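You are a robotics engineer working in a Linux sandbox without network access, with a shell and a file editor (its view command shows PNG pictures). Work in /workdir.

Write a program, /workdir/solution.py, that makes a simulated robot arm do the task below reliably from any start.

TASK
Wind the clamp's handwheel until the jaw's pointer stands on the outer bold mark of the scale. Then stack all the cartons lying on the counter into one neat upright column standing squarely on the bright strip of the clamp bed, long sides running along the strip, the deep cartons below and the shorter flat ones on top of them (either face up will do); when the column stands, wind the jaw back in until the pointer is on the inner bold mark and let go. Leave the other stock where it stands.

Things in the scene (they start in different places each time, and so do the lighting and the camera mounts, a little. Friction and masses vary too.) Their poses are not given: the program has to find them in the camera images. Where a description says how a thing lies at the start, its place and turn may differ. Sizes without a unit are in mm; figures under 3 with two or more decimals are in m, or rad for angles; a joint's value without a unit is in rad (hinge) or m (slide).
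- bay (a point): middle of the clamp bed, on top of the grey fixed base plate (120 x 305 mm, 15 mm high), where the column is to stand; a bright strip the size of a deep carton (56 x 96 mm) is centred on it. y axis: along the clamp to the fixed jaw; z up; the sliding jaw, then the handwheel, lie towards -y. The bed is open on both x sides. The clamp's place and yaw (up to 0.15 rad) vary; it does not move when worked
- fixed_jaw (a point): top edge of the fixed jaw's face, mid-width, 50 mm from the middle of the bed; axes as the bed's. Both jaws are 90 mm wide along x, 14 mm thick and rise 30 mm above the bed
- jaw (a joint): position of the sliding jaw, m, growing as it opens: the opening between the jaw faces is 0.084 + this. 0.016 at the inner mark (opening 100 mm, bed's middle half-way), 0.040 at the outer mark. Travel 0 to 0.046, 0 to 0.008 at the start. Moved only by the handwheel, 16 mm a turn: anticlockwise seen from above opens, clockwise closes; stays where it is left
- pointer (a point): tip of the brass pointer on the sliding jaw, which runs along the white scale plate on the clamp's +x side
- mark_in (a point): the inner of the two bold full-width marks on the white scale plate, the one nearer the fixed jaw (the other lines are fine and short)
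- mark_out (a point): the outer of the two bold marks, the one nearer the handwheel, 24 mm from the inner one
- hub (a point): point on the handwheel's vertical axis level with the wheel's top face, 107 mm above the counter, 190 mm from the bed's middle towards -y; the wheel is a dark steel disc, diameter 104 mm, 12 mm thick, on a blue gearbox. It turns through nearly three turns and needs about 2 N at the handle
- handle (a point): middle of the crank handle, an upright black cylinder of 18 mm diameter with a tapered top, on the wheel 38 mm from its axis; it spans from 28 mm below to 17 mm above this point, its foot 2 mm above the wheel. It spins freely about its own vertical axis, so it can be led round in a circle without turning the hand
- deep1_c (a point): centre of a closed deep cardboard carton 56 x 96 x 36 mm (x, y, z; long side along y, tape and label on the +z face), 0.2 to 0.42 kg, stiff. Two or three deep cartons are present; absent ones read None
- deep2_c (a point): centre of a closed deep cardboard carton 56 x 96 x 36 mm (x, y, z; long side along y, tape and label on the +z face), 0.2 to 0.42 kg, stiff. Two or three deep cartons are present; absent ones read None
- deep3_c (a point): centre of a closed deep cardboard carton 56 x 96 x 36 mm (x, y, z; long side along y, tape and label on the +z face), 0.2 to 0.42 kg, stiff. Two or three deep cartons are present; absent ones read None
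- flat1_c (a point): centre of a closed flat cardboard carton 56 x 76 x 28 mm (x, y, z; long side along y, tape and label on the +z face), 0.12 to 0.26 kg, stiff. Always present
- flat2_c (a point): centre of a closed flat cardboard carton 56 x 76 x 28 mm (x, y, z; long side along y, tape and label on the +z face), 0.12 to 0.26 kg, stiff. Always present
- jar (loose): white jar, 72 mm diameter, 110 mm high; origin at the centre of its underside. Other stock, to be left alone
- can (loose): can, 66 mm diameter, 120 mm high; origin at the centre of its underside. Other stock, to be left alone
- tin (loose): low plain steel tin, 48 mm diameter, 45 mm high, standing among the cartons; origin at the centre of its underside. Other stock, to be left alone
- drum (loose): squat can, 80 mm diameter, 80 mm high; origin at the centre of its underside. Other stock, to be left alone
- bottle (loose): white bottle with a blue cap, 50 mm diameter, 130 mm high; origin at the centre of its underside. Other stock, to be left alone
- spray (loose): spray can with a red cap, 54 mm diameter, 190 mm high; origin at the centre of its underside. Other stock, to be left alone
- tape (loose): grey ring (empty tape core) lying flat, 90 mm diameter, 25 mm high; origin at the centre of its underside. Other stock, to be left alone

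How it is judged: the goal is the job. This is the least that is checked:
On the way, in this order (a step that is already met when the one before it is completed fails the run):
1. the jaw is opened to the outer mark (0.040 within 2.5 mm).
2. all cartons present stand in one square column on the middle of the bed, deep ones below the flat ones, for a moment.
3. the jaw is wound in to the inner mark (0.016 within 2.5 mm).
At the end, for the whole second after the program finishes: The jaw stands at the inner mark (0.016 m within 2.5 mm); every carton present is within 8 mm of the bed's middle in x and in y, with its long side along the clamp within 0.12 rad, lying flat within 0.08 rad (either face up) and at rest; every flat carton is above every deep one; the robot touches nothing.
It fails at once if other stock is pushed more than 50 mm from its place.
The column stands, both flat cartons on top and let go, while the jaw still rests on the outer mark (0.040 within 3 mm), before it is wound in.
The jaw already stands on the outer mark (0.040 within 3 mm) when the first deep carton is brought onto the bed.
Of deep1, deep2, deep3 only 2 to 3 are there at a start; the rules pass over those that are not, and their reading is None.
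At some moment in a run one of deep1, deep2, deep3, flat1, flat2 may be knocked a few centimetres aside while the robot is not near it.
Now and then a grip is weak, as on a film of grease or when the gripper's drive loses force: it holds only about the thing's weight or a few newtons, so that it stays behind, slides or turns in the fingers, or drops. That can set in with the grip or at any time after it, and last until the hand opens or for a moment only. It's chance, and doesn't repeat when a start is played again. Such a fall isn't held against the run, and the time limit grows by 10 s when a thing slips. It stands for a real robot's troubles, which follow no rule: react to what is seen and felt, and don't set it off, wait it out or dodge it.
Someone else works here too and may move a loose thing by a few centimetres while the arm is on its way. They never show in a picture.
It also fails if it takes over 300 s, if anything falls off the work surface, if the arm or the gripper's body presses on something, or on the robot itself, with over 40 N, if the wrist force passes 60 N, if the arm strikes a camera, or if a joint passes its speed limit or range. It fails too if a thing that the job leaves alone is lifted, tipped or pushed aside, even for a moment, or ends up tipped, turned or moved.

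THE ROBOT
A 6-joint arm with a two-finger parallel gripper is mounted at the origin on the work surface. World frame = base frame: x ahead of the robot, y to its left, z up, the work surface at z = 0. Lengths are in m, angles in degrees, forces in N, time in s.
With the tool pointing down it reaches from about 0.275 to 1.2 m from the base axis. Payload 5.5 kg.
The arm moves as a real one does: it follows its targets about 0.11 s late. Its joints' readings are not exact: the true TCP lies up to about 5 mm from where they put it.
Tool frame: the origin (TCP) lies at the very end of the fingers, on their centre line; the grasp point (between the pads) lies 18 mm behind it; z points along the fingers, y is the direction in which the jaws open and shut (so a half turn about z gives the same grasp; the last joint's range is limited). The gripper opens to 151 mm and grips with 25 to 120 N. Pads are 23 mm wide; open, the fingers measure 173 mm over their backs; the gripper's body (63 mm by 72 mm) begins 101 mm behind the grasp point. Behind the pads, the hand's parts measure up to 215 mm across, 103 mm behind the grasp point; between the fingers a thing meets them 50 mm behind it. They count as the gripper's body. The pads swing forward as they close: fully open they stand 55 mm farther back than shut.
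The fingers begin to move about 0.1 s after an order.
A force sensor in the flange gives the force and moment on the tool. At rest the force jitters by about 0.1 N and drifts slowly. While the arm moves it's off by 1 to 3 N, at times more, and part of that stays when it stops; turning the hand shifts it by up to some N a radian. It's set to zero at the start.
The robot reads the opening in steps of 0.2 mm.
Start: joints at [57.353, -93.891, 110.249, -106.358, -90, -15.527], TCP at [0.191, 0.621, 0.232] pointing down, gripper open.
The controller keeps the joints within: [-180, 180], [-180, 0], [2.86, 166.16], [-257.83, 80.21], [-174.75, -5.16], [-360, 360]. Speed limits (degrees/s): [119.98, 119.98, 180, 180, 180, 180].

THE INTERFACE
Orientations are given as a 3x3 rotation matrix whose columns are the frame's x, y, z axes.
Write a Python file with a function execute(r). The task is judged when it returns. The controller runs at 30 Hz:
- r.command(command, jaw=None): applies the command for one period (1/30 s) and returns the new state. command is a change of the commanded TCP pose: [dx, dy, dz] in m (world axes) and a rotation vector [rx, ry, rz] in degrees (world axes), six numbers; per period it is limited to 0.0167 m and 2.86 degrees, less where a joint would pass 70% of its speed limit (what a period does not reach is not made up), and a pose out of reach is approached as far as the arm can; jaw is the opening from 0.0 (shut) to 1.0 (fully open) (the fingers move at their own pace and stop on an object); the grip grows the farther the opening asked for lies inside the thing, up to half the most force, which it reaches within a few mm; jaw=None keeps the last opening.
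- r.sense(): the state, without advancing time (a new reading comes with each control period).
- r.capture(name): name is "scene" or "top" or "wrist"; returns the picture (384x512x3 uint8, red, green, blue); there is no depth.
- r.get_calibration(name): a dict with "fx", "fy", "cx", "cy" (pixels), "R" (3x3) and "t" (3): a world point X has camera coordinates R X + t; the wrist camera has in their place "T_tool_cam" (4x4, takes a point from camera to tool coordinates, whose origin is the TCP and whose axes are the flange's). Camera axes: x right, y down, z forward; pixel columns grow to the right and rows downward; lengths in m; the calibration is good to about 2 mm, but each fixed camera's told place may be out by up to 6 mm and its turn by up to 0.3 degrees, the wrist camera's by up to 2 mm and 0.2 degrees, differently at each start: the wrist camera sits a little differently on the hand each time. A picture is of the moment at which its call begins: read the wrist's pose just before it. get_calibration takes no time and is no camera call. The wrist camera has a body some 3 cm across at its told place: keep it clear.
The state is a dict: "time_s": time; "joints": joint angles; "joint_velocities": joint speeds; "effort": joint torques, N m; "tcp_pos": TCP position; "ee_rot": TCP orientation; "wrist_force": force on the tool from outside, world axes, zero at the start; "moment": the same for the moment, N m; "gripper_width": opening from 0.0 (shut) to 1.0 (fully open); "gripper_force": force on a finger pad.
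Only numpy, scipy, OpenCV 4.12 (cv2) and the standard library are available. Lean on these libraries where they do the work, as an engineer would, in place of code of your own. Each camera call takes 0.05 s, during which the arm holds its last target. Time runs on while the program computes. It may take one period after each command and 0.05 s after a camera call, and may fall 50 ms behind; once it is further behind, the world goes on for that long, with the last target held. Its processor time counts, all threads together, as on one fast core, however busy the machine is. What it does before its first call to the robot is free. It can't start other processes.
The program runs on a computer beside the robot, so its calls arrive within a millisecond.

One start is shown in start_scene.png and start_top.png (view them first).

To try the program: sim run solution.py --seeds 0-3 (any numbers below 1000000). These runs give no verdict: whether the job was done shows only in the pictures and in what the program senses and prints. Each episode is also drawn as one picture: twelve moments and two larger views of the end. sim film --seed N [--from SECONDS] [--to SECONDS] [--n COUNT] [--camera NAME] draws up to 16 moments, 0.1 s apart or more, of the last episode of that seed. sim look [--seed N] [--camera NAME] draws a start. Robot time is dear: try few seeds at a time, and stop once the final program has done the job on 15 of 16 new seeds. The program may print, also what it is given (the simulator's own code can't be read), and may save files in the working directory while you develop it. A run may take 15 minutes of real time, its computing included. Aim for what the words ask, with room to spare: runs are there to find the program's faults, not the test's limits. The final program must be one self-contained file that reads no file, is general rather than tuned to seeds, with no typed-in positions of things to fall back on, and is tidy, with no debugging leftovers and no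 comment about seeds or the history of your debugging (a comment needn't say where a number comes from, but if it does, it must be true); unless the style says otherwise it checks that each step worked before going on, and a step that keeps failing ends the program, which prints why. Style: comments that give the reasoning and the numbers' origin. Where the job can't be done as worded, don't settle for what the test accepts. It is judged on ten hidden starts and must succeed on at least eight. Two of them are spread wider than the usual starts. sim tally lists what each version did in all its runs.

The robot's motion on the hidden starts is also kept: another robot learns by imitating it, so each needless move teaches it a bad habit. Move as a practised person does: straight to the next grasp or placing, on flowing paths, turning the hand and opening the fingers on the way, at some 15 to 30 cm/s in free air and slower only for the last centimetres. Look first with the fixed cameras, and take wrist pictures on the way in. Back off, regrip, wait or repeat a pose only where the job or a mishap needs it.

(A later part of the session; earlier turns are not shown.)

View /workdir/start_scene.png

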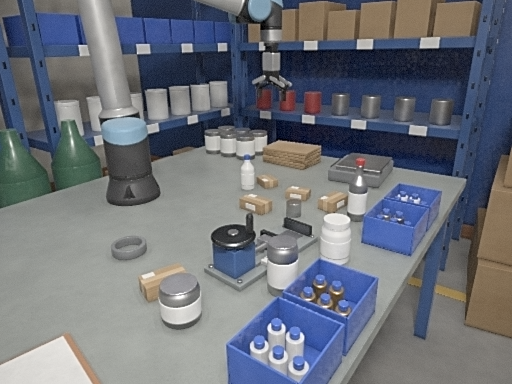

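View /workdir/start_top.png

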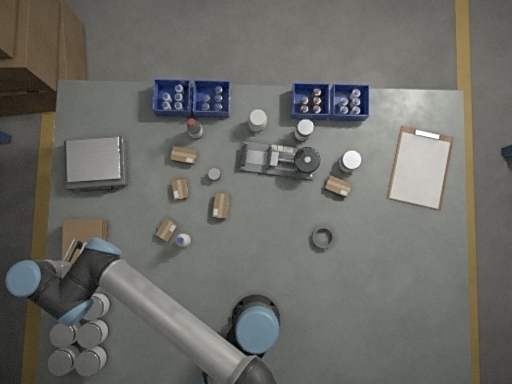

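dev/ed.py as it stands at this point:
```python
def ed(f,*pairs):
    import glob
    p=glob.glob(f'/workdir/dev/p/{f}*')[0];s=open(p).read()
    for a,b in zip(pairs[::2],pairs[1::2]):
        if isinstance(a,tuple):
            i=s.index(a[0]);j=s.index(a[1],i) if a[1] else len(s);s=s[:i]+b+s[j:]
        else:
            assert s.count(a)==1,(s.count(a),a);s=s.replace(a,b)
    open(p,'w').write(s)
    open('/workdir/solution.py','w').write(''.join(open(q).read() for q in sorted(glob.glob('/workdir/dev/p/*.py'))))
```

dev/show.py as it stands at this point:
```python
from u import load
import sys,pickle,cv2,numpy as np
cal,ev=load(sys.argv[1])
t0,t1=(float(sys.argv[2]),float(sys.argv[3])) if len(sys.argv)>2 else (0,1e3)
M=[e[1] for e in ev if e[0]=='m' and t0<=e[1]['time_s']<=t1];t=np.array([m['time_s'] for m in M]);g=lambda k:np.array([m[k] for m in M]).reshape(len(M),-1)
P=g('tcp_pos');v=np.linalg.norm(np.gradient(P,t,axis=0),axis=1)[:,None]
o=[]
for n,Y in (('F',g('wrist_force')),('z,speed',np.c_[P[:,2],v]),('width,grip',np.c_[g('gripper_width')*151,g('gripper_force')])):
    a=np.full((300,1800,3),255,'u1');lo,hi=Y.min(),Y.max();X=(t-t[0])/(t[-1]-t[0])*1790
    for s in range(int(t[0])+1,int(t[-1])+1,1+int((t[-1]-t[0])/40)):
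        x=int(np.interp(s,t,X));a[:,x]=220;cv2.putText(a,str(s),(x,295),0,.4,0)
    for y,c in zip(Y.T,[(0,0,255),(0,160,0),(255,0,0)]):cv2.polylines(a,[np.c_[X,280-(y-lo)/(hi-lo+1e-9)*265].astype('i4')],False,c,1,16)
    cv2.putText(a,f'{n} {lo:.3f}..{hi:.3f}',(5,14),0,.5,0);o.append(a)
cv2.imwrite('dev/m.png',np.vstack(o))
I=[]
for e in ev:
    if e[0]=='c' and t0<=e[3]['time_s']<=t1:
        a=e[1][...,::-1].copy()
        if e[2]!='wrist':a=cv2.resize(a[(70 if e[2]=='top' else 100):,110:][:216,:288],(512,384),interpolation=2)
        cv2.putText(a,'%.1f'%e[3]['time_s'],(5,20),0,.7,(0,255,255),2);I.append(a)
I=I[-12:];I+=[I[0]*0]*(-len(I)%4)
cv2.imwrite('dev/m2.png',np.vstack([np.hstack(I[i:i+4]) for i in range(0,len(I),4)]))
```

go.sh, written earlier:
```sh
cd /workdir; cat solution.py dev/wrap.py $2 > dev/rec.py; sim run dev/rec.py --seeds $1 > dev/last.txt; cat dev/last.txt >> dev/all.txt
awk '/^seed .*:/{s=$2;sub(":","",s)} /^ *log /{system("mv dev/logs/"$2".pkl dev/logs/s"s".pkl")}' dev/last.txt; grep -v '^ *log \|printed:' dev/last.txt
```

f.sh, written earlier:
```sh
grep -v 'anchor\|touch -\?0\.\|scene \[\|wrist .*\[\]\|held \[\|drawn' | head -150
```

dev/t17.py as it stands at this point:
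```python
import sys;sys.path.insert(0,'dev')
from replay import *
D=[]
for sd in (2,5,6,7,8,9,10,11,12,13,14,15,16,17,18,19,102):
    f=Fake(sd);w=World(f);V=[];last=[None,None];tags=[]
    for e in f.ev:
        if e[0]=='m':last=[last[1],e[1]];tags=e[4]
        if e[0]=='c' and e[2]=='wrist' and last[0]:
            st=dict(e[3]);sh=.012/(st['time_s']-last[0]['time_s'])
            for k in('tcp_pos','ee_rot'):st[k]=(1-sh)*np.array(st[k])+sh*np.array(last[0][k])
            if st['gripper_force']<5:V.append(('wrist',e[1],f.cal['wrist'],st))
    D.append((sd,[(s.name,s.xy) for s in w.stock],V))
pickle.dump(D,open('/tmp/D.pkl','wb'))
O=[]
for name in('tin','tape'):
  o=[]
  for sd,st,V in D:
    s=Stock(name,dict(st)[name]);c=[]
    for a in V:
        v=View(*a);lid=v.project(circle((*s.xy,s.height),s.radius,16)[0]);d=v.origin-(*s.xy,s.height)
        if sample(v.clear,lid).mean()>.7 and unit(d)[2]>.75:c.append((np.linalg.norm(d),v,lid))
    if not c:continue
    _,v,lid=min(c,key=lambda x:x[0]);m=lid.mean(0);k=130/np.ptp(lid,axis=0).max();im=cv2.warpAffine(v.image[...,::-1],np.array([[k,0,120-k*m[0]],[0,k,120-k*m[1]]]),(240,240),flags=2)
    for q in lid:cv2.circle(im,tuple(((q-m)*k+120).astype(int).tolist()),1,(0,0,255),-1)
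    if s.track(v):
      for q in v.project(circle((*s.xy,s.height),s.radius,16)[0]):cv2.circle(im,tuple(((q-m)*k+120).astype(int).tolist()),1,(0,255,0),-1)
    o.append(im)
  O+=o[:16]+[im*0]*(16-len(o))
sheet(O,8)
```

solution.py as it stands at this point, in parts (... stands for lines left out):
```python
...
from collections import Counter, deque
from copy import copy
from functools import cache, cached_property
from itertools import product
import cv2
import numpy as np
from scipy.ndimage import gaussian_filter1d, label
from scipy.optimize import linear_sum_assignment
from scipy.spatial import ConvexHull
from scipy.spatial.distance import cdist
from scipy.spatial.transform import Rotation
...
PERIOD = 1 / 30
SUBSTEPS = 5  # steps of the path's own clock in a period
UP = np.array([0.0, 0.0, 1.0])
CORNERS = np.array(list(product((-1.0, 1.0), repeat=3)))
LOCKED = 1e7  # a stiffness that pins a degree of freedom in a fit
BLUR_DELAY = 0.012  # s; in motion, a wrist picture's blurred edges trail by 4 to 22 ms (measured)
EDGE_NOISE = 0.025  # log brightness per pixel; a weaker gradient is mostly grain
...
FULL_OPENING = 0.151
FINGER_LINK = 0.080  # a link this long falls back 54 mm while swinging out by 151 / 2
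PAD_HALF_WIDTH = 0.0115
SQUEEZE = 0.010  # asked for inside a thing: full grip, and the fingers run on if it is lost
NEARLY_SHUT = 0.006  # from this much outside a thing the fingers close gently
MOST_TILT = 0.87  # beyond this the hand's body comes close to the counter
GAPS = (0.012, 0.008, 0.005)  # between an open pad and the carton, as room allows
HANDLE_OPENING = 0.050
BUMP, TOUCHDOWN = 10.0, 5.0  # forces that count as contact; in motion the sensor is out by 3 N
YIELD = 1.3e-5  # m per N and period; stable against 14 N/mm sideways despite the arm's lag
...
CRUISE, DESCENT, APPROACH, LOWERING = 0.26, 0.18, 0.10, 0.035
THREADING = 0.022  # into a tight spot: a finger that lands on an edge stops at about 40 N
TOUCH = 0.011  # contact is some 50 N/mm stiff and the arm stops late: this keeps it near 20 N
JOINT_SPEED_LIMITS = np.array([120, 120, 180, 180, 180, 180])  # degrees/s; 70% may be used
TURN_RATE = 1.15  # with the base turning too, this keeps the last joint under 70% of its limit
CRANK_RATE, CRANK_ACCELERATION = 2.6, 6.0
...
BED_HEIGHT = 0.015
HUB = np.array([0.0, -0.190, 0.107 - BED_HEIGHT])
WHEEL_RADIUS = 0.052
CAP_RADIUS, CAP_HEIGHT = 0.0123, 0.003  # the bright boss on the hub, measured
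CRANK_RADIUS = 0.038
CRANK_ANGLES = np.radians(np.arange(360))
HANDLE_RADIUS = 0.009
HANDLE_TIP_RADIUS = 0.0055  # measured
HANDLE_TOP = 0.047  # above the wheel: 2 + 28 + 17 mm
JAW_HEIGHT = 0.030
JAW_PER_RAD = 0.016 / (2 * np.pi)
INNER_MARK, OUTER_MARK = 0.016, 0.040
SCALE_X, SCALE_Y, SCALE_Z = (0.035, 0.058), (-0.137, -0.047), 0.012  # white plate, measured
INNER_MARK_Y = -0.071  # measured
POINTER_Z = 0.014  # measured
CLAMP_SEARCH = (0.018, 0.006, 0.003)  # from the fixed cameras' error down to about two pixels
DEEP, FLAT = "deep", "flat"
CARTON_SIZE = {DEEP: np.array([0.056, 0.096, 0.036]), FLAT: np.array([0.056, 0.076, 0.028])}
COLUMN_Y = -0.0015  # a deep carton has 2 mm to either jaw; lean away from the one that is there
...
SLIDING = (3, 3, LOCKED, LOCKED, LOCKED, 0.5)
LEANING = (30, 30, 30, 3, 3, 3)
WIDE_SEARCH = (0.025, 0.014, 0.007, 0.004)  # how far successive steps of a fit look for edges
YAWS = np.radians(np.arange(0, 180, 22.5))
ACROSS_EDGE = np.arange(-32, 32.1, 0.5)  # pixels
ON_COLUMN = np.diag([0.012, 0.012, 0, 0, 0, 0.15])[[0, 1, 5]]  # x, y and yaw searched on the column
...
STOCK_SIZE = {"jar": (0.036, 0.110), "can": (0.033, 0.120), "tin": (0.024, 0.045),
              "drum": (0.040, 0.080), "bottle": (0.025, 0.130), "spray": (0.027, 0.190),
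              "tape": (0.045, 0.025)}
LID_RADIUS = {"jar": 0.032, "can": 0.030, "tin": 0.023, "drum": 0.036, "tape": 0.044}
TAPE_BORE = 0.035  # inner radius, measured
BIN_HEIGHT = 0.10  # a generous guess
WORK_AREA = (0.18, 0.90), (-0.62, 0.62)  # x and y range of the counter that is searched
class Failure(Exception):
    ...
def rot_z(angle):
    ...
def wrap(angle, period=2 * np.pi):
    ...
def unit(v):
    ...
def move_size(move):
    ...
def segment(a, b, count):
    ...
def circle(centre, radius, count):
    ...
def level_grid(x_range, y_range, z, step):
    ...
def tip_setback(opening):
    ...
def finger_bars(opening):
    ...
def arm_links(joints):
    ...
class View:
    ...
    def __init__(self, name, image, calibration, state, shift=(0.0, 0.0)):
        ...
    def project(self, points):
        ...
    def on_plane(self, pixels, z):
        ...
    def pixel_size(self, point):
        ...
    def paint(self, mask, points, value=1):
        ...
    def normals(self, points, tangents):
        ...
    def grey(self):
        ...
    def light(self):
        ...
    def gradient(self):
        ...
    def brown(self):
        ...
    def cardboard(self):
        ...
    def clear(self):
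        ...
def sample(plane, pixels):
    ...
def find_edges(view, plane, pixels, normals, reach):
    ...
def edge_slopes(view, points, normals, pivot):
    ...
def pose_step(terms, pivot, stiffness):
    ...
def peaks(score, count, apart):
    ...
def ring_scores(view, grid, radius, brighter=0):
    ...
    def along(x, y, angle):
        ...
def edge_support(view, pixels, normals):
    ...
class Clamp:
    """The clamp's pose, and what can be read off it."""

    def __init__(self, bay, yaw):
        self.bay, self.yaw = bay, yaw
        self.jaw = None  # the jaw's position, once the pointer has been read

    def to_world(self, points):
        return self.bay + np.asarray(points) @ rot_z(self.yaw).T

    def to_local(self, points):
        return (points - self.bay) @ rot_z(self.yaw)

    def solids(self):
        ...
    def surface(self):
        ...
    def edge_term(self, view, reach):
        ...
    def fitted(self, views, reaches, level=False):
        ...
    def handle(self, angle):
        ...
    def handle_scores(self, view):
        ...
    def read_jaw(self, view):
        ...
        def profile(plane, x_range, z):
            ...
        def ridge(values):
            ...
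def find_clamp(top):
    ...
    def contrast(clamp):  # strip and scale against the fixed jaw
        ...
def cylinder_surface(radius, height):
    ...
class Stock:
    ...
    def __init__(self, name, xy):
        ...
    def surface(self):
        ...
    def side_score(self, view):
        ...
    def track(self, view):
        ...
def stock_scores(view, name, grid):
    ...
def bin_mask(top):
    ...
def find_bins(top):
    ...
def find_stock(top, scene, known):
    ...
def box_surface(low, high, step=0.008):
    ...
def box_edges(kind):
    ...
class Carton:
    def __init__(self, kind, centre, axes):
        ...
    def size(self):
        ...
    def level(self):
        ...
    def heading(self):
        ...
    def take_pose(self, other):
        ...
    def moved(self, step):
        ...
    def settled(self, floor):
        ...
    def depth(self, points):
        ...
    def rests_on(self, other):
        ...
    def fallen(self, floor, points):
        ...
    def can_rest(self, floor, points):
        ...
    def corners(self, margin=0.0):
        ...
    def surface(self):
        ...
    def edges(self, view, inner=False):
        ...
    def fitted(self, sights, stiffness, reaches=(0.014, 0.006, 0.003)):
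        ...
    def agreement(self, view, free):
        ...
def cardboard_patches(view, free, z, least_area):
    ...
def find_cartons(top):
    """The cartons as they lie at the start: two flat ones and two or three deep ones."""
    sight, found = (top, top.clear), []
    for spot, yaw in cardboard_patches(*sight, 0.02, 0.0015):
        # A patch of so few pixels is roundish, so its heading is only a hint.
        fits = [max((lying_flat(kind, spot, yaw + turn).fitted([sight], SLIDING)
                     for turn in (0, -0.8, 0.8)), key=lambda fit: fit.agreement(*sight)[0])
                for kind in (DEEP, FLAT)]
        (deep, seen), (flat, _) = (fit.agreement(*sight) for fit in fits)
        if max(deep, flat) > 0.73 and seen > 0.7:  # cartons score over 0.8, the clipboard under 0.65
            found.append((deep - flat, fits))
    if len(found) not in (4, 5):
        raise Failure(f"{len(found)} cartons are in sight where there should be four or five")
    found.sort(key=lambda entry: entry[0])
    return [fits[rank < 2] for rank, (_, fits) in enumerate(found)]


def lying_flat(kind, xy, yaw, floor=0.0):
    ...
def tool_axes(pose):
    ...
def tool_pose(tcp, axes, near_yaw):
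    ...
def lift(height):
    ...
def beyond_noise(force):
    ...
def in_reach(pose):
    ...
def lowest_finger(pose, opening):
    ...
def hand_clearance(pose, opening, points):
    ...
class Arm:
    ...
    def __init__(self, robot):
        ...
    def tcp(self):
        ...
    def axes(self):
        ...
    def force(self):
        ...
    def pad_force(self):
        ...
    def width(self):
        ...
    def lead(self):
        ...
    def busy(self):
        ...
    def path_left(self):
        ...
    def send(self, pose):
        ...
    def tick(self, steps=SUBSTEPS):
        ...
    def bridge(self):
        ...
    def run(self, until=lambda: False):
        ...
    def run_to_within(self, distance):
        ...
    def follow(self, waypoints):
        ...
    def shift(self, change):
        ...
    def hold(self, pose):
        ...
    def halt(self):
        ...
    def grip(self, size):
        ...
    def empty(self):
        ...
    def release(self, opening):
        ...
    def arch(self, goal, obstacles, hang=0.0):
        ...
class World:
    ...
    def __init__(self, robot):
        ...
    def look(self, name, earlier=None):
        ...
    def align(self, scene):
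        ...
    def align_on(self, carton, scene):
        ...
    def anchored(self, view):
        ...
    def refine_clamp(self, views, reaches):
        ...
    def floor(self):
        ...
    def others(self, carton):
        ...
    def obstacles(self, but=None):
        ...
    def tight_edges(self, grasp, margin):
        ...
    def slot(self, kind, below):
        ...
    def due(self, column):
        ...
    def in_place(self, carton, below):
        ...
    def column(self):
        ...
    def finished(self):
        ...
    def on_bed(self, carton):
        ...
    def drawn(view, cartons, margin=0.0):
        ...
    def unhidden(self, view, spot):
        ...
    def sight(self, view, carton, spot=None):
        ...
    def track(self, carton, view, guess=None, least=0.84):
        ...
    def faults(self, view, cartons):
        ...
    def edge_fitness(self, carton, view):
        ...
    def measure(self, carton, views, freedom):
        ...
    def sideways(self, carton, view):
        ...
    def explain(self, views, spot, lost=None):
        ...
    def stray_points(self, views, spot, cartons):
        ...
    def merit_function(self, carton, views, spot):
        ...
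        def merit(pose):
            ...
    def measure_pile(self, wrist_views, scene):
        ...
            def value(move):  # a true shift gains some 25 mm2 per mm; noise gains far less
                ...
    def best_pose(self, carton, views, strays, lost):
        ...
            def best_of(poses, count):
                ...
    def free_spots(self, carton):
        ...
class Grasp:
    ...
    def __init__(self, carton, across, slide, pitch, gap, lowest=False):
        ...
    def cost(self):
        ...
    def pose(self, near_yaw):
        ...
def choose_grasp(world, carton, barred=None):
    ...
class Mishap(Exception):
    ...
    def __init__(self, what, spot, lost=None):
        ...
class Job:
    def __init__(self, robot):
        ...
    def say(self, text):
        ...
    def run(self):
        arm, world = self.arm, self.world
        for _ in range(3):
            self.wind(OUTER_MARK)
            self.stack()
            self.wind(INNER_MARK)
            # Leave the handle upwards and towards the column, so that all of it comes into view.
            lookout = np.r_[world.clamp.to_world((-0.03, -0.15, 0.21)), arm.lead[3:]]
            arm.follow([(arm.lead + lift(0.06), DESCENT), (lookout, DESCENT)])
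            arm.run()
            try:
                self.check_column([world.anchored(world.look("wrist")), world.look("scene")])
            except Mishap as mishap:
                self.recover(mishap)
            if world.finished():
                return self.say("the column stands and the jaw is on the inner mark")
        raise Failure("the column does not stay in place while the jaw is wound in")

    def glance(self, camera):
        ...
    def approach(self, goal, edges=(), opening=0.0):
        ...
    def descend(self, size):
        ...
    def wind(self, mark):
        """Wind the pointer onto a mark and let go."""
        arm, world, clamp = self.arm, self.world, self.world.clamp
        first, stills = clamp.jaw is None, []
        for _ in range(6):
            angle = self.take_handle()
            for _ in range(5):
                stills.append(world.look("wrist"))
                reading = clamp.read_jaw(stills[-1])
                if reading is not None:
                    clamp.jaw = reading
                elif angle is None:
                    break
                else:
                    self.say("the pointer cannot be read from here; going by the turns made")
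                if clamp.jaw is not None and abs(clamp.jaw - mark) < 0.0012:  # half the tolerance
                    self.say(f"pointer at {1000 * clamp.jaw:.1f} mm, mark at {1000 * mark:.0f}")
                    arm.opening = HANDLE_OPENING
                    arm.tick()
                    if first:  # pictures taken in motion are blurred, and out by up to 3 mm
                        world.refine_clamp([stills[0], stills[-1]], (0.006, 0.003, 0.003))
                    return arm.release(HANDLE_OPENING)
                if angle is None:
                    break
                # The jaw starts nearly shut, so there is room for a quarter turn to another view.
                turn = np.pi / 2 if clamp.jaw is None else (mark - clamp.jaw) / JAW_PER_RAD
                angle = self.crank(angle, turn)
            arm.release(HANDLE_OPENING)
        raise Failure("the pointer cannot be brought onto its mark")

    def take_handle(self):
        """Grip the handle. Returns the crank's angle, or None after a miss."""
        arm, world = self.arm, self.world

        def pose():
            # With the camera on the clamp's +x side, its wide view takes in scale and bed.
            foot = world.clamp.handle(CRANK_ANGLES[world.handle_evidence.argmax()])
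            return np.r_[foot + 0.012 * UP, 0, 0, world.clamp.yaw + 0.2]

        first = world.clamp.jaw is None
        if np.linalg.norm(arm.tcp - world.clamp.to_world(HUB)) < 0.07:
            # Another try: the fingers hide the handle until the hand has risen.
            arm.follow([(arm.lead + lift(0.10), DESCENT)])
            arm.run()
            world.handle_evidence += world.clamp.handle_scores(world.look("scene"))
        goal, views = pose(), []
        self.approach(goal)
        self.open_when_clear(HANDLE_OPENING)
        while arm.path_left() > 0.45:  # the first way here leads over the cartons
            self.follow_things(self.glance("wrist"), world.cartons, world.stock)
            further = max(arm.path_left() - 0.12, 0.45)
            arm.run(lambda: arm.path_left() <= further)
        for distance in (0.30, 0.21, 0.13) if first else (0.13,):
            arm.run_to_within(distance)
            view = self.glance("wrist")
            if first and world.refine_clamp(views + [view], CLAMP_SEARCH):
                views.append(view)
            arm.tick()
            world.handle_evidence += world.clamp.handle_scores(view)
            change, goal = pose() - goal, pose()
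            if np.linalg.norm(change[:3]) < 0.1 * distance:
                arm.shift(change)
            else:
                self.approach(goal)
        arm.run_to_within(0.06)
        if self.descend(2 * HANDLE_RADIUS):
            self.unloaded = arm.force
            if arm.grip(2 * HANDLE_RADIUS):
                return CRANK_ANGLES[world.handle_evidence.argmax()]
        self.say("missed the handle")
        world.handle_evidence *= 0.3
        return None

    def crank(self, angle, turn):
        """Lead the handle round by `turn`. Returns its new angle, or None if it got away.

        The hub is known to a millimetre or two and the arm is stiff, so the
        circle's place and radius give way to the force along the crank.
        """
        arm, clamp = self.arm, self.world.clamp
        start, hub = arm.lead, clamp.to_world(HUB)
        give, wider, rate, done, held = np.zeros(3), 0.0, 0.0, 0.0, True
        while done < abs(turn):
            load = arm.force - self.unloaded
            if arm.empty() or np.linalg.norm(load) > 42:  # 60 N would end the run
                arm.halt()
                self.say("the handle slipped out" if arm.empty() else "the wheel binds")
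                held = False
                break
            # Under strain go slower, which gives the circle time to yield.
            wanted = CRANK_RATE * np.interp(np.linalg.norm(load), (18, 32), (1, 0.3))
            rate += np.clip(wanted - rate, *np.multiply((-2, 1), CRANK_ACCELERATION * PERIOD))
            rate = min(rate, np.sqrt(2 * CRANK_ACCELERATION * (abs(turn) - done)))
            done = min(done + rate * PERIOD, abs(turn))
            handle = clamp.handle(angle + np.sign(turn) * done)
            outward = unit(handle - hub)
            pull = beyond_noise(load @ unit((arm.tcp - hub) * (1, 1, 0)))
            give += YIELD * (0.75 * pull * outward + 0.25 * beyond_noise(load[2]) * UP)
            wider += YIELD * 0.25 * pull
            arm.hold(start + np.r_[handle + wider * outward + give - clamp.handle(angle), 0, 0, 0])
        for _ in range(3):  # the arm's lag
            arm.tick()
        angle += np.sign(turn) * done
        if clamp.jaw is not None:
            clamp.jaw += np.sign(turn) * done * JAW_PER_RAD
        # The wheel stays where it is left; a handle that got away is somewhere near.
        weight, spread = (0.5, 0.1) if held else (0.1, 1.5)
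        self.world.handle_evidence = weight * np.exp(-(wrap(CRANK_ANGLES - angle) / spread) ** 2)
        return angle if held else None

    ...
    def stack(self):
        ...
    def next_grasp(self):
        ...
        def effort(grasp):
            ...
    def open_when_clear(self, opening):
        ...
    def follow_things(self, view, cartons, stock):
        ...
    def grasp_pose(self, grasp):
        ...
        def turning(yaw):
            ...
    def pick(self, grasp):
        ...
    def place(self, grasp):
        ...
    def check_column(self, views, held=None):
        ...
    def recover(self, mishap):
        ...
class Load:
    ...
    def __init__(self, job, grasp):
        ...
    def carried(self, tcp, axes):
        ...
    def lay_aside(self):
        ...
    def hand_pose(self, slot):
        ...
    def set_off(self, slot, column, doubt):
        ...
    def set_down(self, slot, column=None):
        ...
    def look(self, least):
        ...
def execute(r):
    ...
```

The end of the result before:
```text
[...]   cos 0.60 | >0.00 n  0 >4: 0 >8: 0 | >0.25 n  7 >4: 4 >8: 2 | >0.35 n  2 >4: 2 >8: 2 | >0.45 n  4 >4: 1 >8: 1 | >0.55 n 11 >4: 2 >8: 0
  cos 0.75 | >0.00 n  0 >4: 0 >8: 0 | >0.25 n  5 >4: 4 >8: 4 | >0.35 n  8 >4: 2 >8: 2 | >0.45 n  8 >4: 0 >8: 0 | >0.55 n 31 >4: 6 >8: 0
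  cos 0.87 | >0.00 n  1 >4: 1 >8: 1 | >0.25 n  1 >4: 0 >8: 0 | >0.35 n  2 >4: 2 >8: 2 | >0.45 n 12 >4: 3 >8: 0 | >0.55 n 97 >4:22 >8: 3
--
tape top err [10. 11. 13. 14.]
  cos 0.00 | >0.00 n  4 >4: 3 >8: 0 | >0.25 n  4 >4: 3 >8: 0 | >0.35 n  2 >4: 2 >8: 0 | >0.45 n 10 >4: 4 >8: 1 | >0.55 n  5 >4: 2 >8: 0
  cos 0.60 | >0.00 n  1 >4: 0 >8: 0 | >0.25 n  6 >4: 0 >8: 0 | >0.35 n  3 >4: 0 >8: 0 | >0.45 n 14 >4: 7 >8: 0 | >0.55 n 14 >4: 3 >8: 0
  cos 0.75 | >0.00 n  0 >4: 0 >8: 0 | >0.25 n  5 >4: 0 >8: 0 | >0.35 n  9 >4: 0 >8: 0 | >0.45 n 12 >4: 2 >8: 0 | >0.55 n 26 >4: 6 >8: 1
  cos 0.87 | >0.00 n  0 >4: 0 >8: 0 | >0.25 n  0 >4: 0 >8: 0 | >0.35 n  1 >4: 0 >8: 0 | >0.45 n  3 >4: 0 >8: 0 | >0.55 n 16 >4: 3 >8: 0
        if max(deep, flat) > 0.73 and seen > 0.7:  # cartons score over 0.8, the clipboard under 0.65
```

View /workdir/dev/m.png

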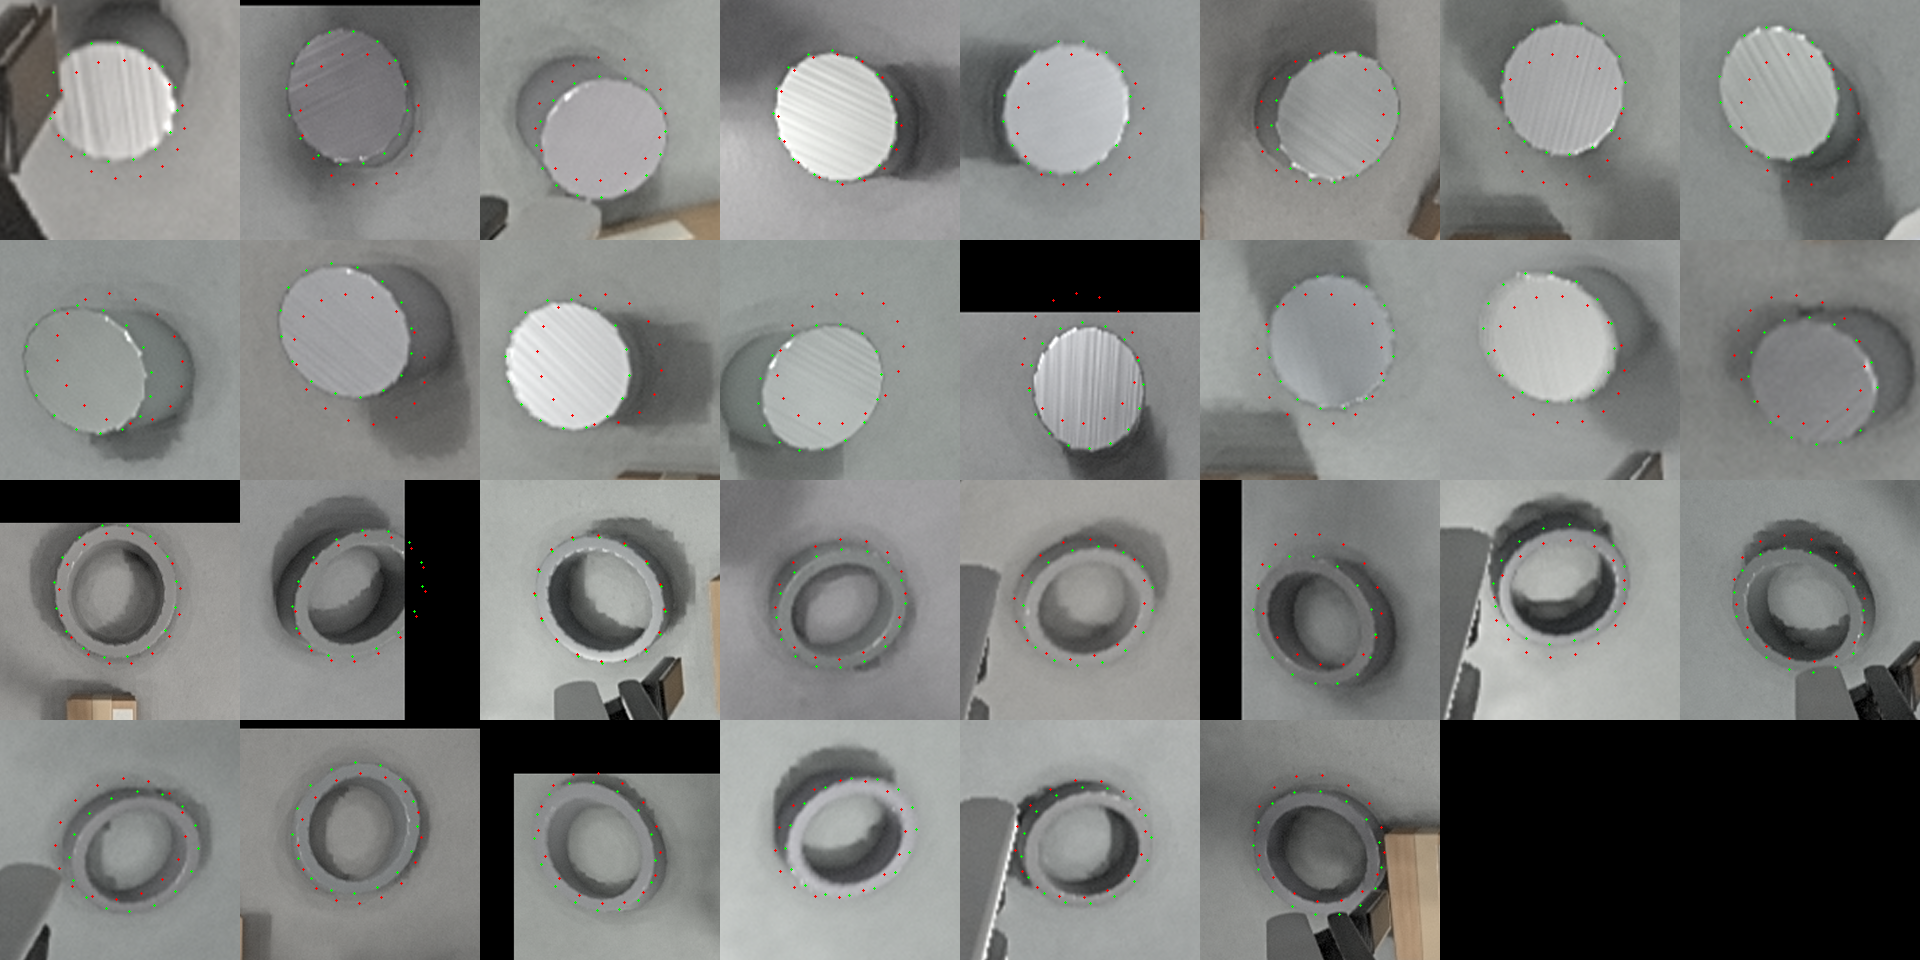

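```bash
cd /workdir/dev; python3 - <<'E'
from ed import ed
ed('40',"# cartons score over 0.8, the clipboard under 0.65","# cartons pass 0.8, the clipboard not 0.65")
import pickle,numpy as np
for sd,st,V in pickle.load(open('/tmp/D.pkl','rb')):print('%3d'%sd,' '.join('%s %.2f %5.2f'%(n,*xy) for n,xy in st))
E
cd ..; sh dev/go.sh 102,15 | sh dev/f.sh; python3 dev/show.py 15 10 45
```

View /workdir/dev/m.png

```text
  2 bottle 0.46  0.45 spray 0.76  0.30 jar 0.72  0.08 can 0.75 -0.14 tin 0.59  0.33 drum 0.61 -0.45 tape 0.35 -0.27
  5 bottle 0.27  0.29 spray 0.75  0.27 jar 0.78  0.03 can 0.70 -0.18 tin 0.64  0.17 drum 0.59 -0.36 tape 0.32 -0.26
  6 bottle 0.34  0.32 spray 0.71  0.31 jar 0.74  0.09 can 0.74 -0.10 tin 0.49  0.28 drum 0.66 -0.39 tape 0.33 -0.22
  7 bottle 0.31  0.36 spray 0.74  0.31 jar 0.74  0.07 can 0.73 -0.18 tin 0.62  0.33 drum 0.62 -0.32 tape 0.32 -0.30
  8 bottle 0.37  0.34 spray 0.71  0.30 jar 0.75  0.06 can 0.76 -0.07 tin 0.53  0.24 drum 0.62 -0.40 tape 0.30 -0.31
  9 bottle 0.34  0.32 spray 0.73  0.30 jar 0.74  0.03 can 0.75 -0.14 tin 0.56  0.27 drum 0.62 -0.34 tape 0.35 -0.24
 10 bottle 0.33  0.32 spray 0.72  0.29 jar 0.76  0.05 can 0.74 -0.14 tin 0.66  0.37 drum 0.63 -0.36 tape 0.30 -0.20
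 11 bottle 0.44  0.21 spray 0.71  0.28 jar 0.77  0.06 can 0.71 -0.14 tin 0.56  0.29 drum 0.56 -0.42 tape 0.28 -0.27
 12 bottle 0.36  0.32 spray 0.74  0.21 jar 0.76  0.04 can 0.71 -0.14 tin 0.42  0.24 drum 0.59 -0.40 tape 0.34 -0.25
 13 bottle 0.32  0.35 spray 0.76  0.26 jar 0.86  0.00 can 0.76 -0.20 tin 0.48  0.34 drum 0.65 -0.39 tape 0.36 -0.24
 14 bottle 0.33  0.33 spray 0.71  0.30 jar 0.77  0.08 can 0.85 -0.04 tin 0.50  0.30 drum 0.58 -0.40 tape 0.29 -0.23
 15 bottle 0.32  0.31 spray 0.71  0.26 jar 0.80  0.07 can 0.84 -0.06 tin 0.54  0.24 drum 0.60 -0.33 tape 0.30 -0.26
 16 bottle 0.34  0.34 spray 0.69  0.30 jar 0.75  0.06 can 0.72 -0.18 tin 0.46  0.27 drum 0.63 -0.40 tape 0.31 -0.24
 17 bottle 0.31  0.31 spray 0.70  0.27 jar 0.76  0.06 can 0.71 -0.19 tin 0.49  0.16 drum 0.60 -0.38 tape 0.30 -0.25
 18 bottle 0.39  0.36 spray 0.75  0.26 jar 0.74  0.11 can 0.74 -0.13 tin 0.60  0.42 drum 0.63 -0.40 tape 0.30 -0.27
 19 bottle 0.29  0.26 spray 0.75  0.26 jar 0.75  0.05 can 0.70 -0.13 tin 0.53  0.32 drum 0.62 -0.39 tape 0.38 -0.23
102 bottle 0.32  0.33 spray 0.76  0.28 jar 0.75  0.07 can 0.73 -0.15 tin 0.40  0.21 drum 0.57 -0.38 tape 0.29 -0.21
seed 102: ran (49.38 s, 0.28 s of it while the program computed)
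  peaks (forces smoothed over 0.04 s; joint_speed as a share of its limit): {'wrist_N': 22.2, 'joint_speed': 0.51}; upsets: ['deep1 was moved 26 mm at 5.7 s', 'flat1 knocked at 11.6 s']
      11.4 s  pointer at 39.8 mm, mark at 40
      12.9 s  the carton or its neighbours are not quite where they were; aiming anew
      13.4 s  the carton or its neighbours are not quite where they were; aiming anew
      19.4 s  deep carton set on the column
      26.1 s  deep carton set on the column
      32.1 s  flat carton set on the column
      39.5 s  flat carton set on the column
      46.5 s  pointer at 16.0 mm, mark at 16
      47.9 s  the column stands and the jaw is on the inner mark
seed 15: ran (82.53 s, 0.98 s of it while the program computed)
  peaks (forces smoothed over 0.04 s; joint_speed as a share of its limit): {'wrist_N': 18.62, 'joint_speed': 0.45}; upsets: ['flat1 knocked at 39.9 s']
      10.7 s  pointer at 40.0 mm, mark at 40
      17.8 s  deep carton set on the column
      24.1 s  deep carton set on the column
      31.3 s  flat carton set on the column
      38.2 s  flat carton set on the column
      45.2 s  pointer at 16.0 mm, mark at 16
      46.6 s  the column is not as it should be; looking again
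      56.8 s  pointer at 40.2 mm, mark at 40
      62.9 s  the held carton slid 5 mm and turned 0.00 rad
      65.4 s  the carton was let tip over; looking again
      72.6 s  flat carton set on the column
      79.6 s  pointer at 16.2 mm, mark at 16
      81.0 s  the column stands and the jaw is on the inner mark
2 run
```

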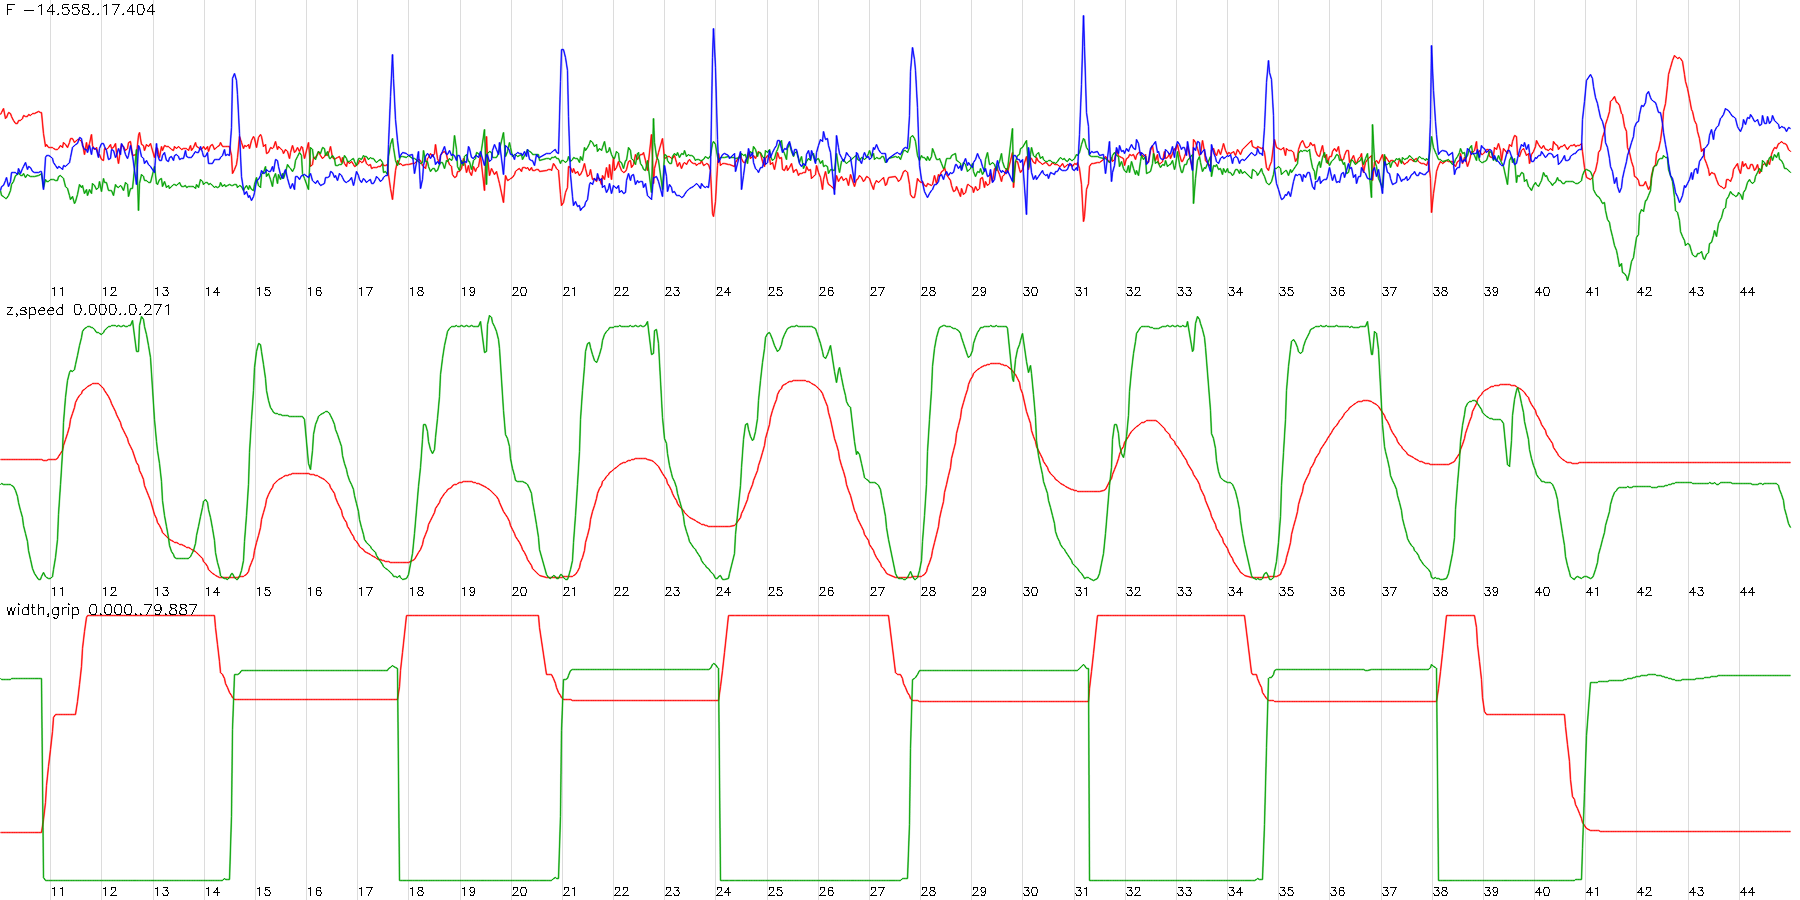

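```bash
cd /workdir/dev; python3 - <<'E'
from ed import ed
ed('70',('''        for _ in range(3):
            self.wind(OUTER_MARK)''','''                return self.say("the column stands'''),'''        for _ in range(4):  # once, unless the finished column gets knocked
            if not world.finished():
                if not world.clamp.on_mark(OUTER_MARK):
                    self.wind(OUTER_MARK)
                self.stack()
            try:
                self.wind(INNER_MARK)
                # Leave the handle upwards and towards the column, to get all of it into view.
                lookout = np.r_[world.clamp.to_world((-0.03, -0.15, 0.21)), arm.lead[3:]]
                arm.follow([(arm.lead + lift(0.06), DESCENT), (lookout, DESCENT)])
                arm.run()
                self.check_column([world.anchored(world.look("wrist")), world.look("scene")])
            except Mishap as mishap:
                self.recover(mishap)
            if world.finished() and world.clamp.on_mark(INNER_MARK):
''','''if clamp.jaw is not None and abs(clamp.jaw - mark) < 0.0012:  # half the tolerance''','if clamp.on_mark(mark):',
'''            self.unloaded = arm.force
            if arm.grip''','''            if world.finished():  # about to wind in: the column must still be standing
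                self.check_column([world.look("scene")])
            self.unloaded = arm.force
            if arm.grip''')
ed('30','''    def to_world(self''','''    def on_mark(self, mark):
        return self.jaw is not None and abs(self.jaw - mark) < 0.0012  # half of what is allowed

    def to_world(self''')
E
cd ..; sh dev/go.sh 15 | sh dev/f.sh;  sim run solution.py --seeds 104-107 | tee -a dev/final.txt
```

```text
seed 15: ran (87.28 s, 10.55 s of it while the program computed)
  peaks (forces smoothed over 0.04 s; joint_speed as a share of its limit): {'wrist_N': 16.8, 'joint_speed': 0.45}; upsets: ['flat1 knocked at 40.1 s']
      10.9 s  pointer at 39.8 mm, mark at 40
      18.1 s  deep carton set on the column
      24.4 s  deep carton set on the column
      31.6 s  flat carton set on the column
      38.4 s  flat carton set on the column
      40.8 s  the column is not as it should be; looking again
      46.3 s  there is no room for the fingers; looking again
      53.3 s  there is no room for the fingers; looking again
      61.4 s  there is no room for the fingers; looking again
      68.8 s  there is no room for the fingers; looking again
      77.0 s  there is no room for the fingers; looking again
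    Stopped: again and again, there is no room for the fingers
1 run
seed 104: ran (79.76 s, 0.26 s of it while the program computed)
  peaks (forces smoothed over 0.04 s; joint_speed as a share of its limit): {'wrist_N': 25.43, 'joint_speed': 0.46}; upsets: ['deep1 knocked at 31.2 s']
  printed:
      11.6 s  pointer at 39.8 mm, mark at 40
      19.0 s  deep carton set on the column
      24.4 s  deep carton set on the column
      30.1 s  flat carton set on the column
      33.2 s  the column is not as it should be; looking again
      43.2 s  flat carton laid on the counter
      48.1 s  deep carton laid on the counter
      52.6 s  deep carton set on the column
      57.7 s  deep carton set on the column
      62.9 s  flat carton set on the column
      70.0 s  flat carton set on the column
      76.9 s  pointer at 16.0 mm, mark at 16
      78.4 s  the column stands and the jaw is on the inner mark
seed 105: ran (76.81 s, 0.72 s of it while the program computed)
  peaks (forces smoothed over 0.04 s; joint_speed as a share of its limit): {'wrist_N': 20.95, 'joint_speed': 0.47}; upsets: ['deep1 was moved 29 mm at 24.1 s', 'deep2 knocked at 32.4 s']
  printed:
      11.0 s  pointer at 40.0 mm, mark at 40
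      14.4 s  the carton slipped out of the fingers; looking again
      17.0 s  the carton slipped out of the fingers; looking again
      23.0 s  deep carton set on the column
      24.5 s  the carton or its neighbours are not quite where they were; aiming anew
      28.9 s  deep carton set on the column
      33.2 s  the column is not as it should be; putting the carton down
      35.7 s  flat carton laid on the counter
      35.7 s  the column is not as it should be; looking again
      45.1 s  deep carton laid on the counter
      49.8 s  deep carton set on the column
      54.8 s  deep carton set on the column
      60.2 s  flat carton set on the column
      66.9 s  flat carton set on the column
      74.0 s  pointer at 15.8 mm, mark at 16
      75.4 s  the column stands and the jaw is on the inner mark
seed 106: ran (50.58 s, 0.31 s of it while the program computed)
  peaks (forces smoothed over 0.04 s; joint_speed as a share of its limit): {'wrist_N': 20.6, 'joint_speed': 0.46}; upsets: ['deep3 knocked at 48.1 s']
  printed:
      10.5 s  pointer at 39.8 mm, mark at 40
      17.2 s  deep carton set on the column
      24.6 s  deep carton set on the column
      31.2 s  flat carton set on the column
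      38.0 s  flat carton set on the column
      45.0 s  pointer at 16.0 mm, mark at 16
      46.4 s  the column is not as it should be; looking again
      49.1 s  the column stands and the jaw is on the inner mark
seed 107: ran (52.34 s, 0.39 s of it while the program computed)
  peaks (forces smoothed over 0.04 s; joint_speed as a share of its limit): {'wrist_N': 20.36, 'joint_speed': 0.44}
  printed:
      11.3 s  pointer at 39.5 mm, mark at 40
      15.0 s  the carton slipped out of the fingers; looking again
      19.9 s  deep carton set on the column
      25.8 s  deep carton set on the column
      34.2 s  flat carton set on the column
      37.0 s  the carton or its neighbours are not quite where they were; aiming anew
      42.1 s  flat carton set on the column
      49.5 s  pointer at 16.0 mm, mark at 16
      50.9 s  the column stands and the jaw is on the inner mark
seed 104 drawn, picture: /workdir/pics/film_49_104.png
seed 105 drawn, picture: /workdir/pics/film_49_105.png
seed 106 drawn, picture: /workdir/pics/film_49_106.png
seed 107 drawn, picture: /workdir/pics/film_49_107.png
4 run
```

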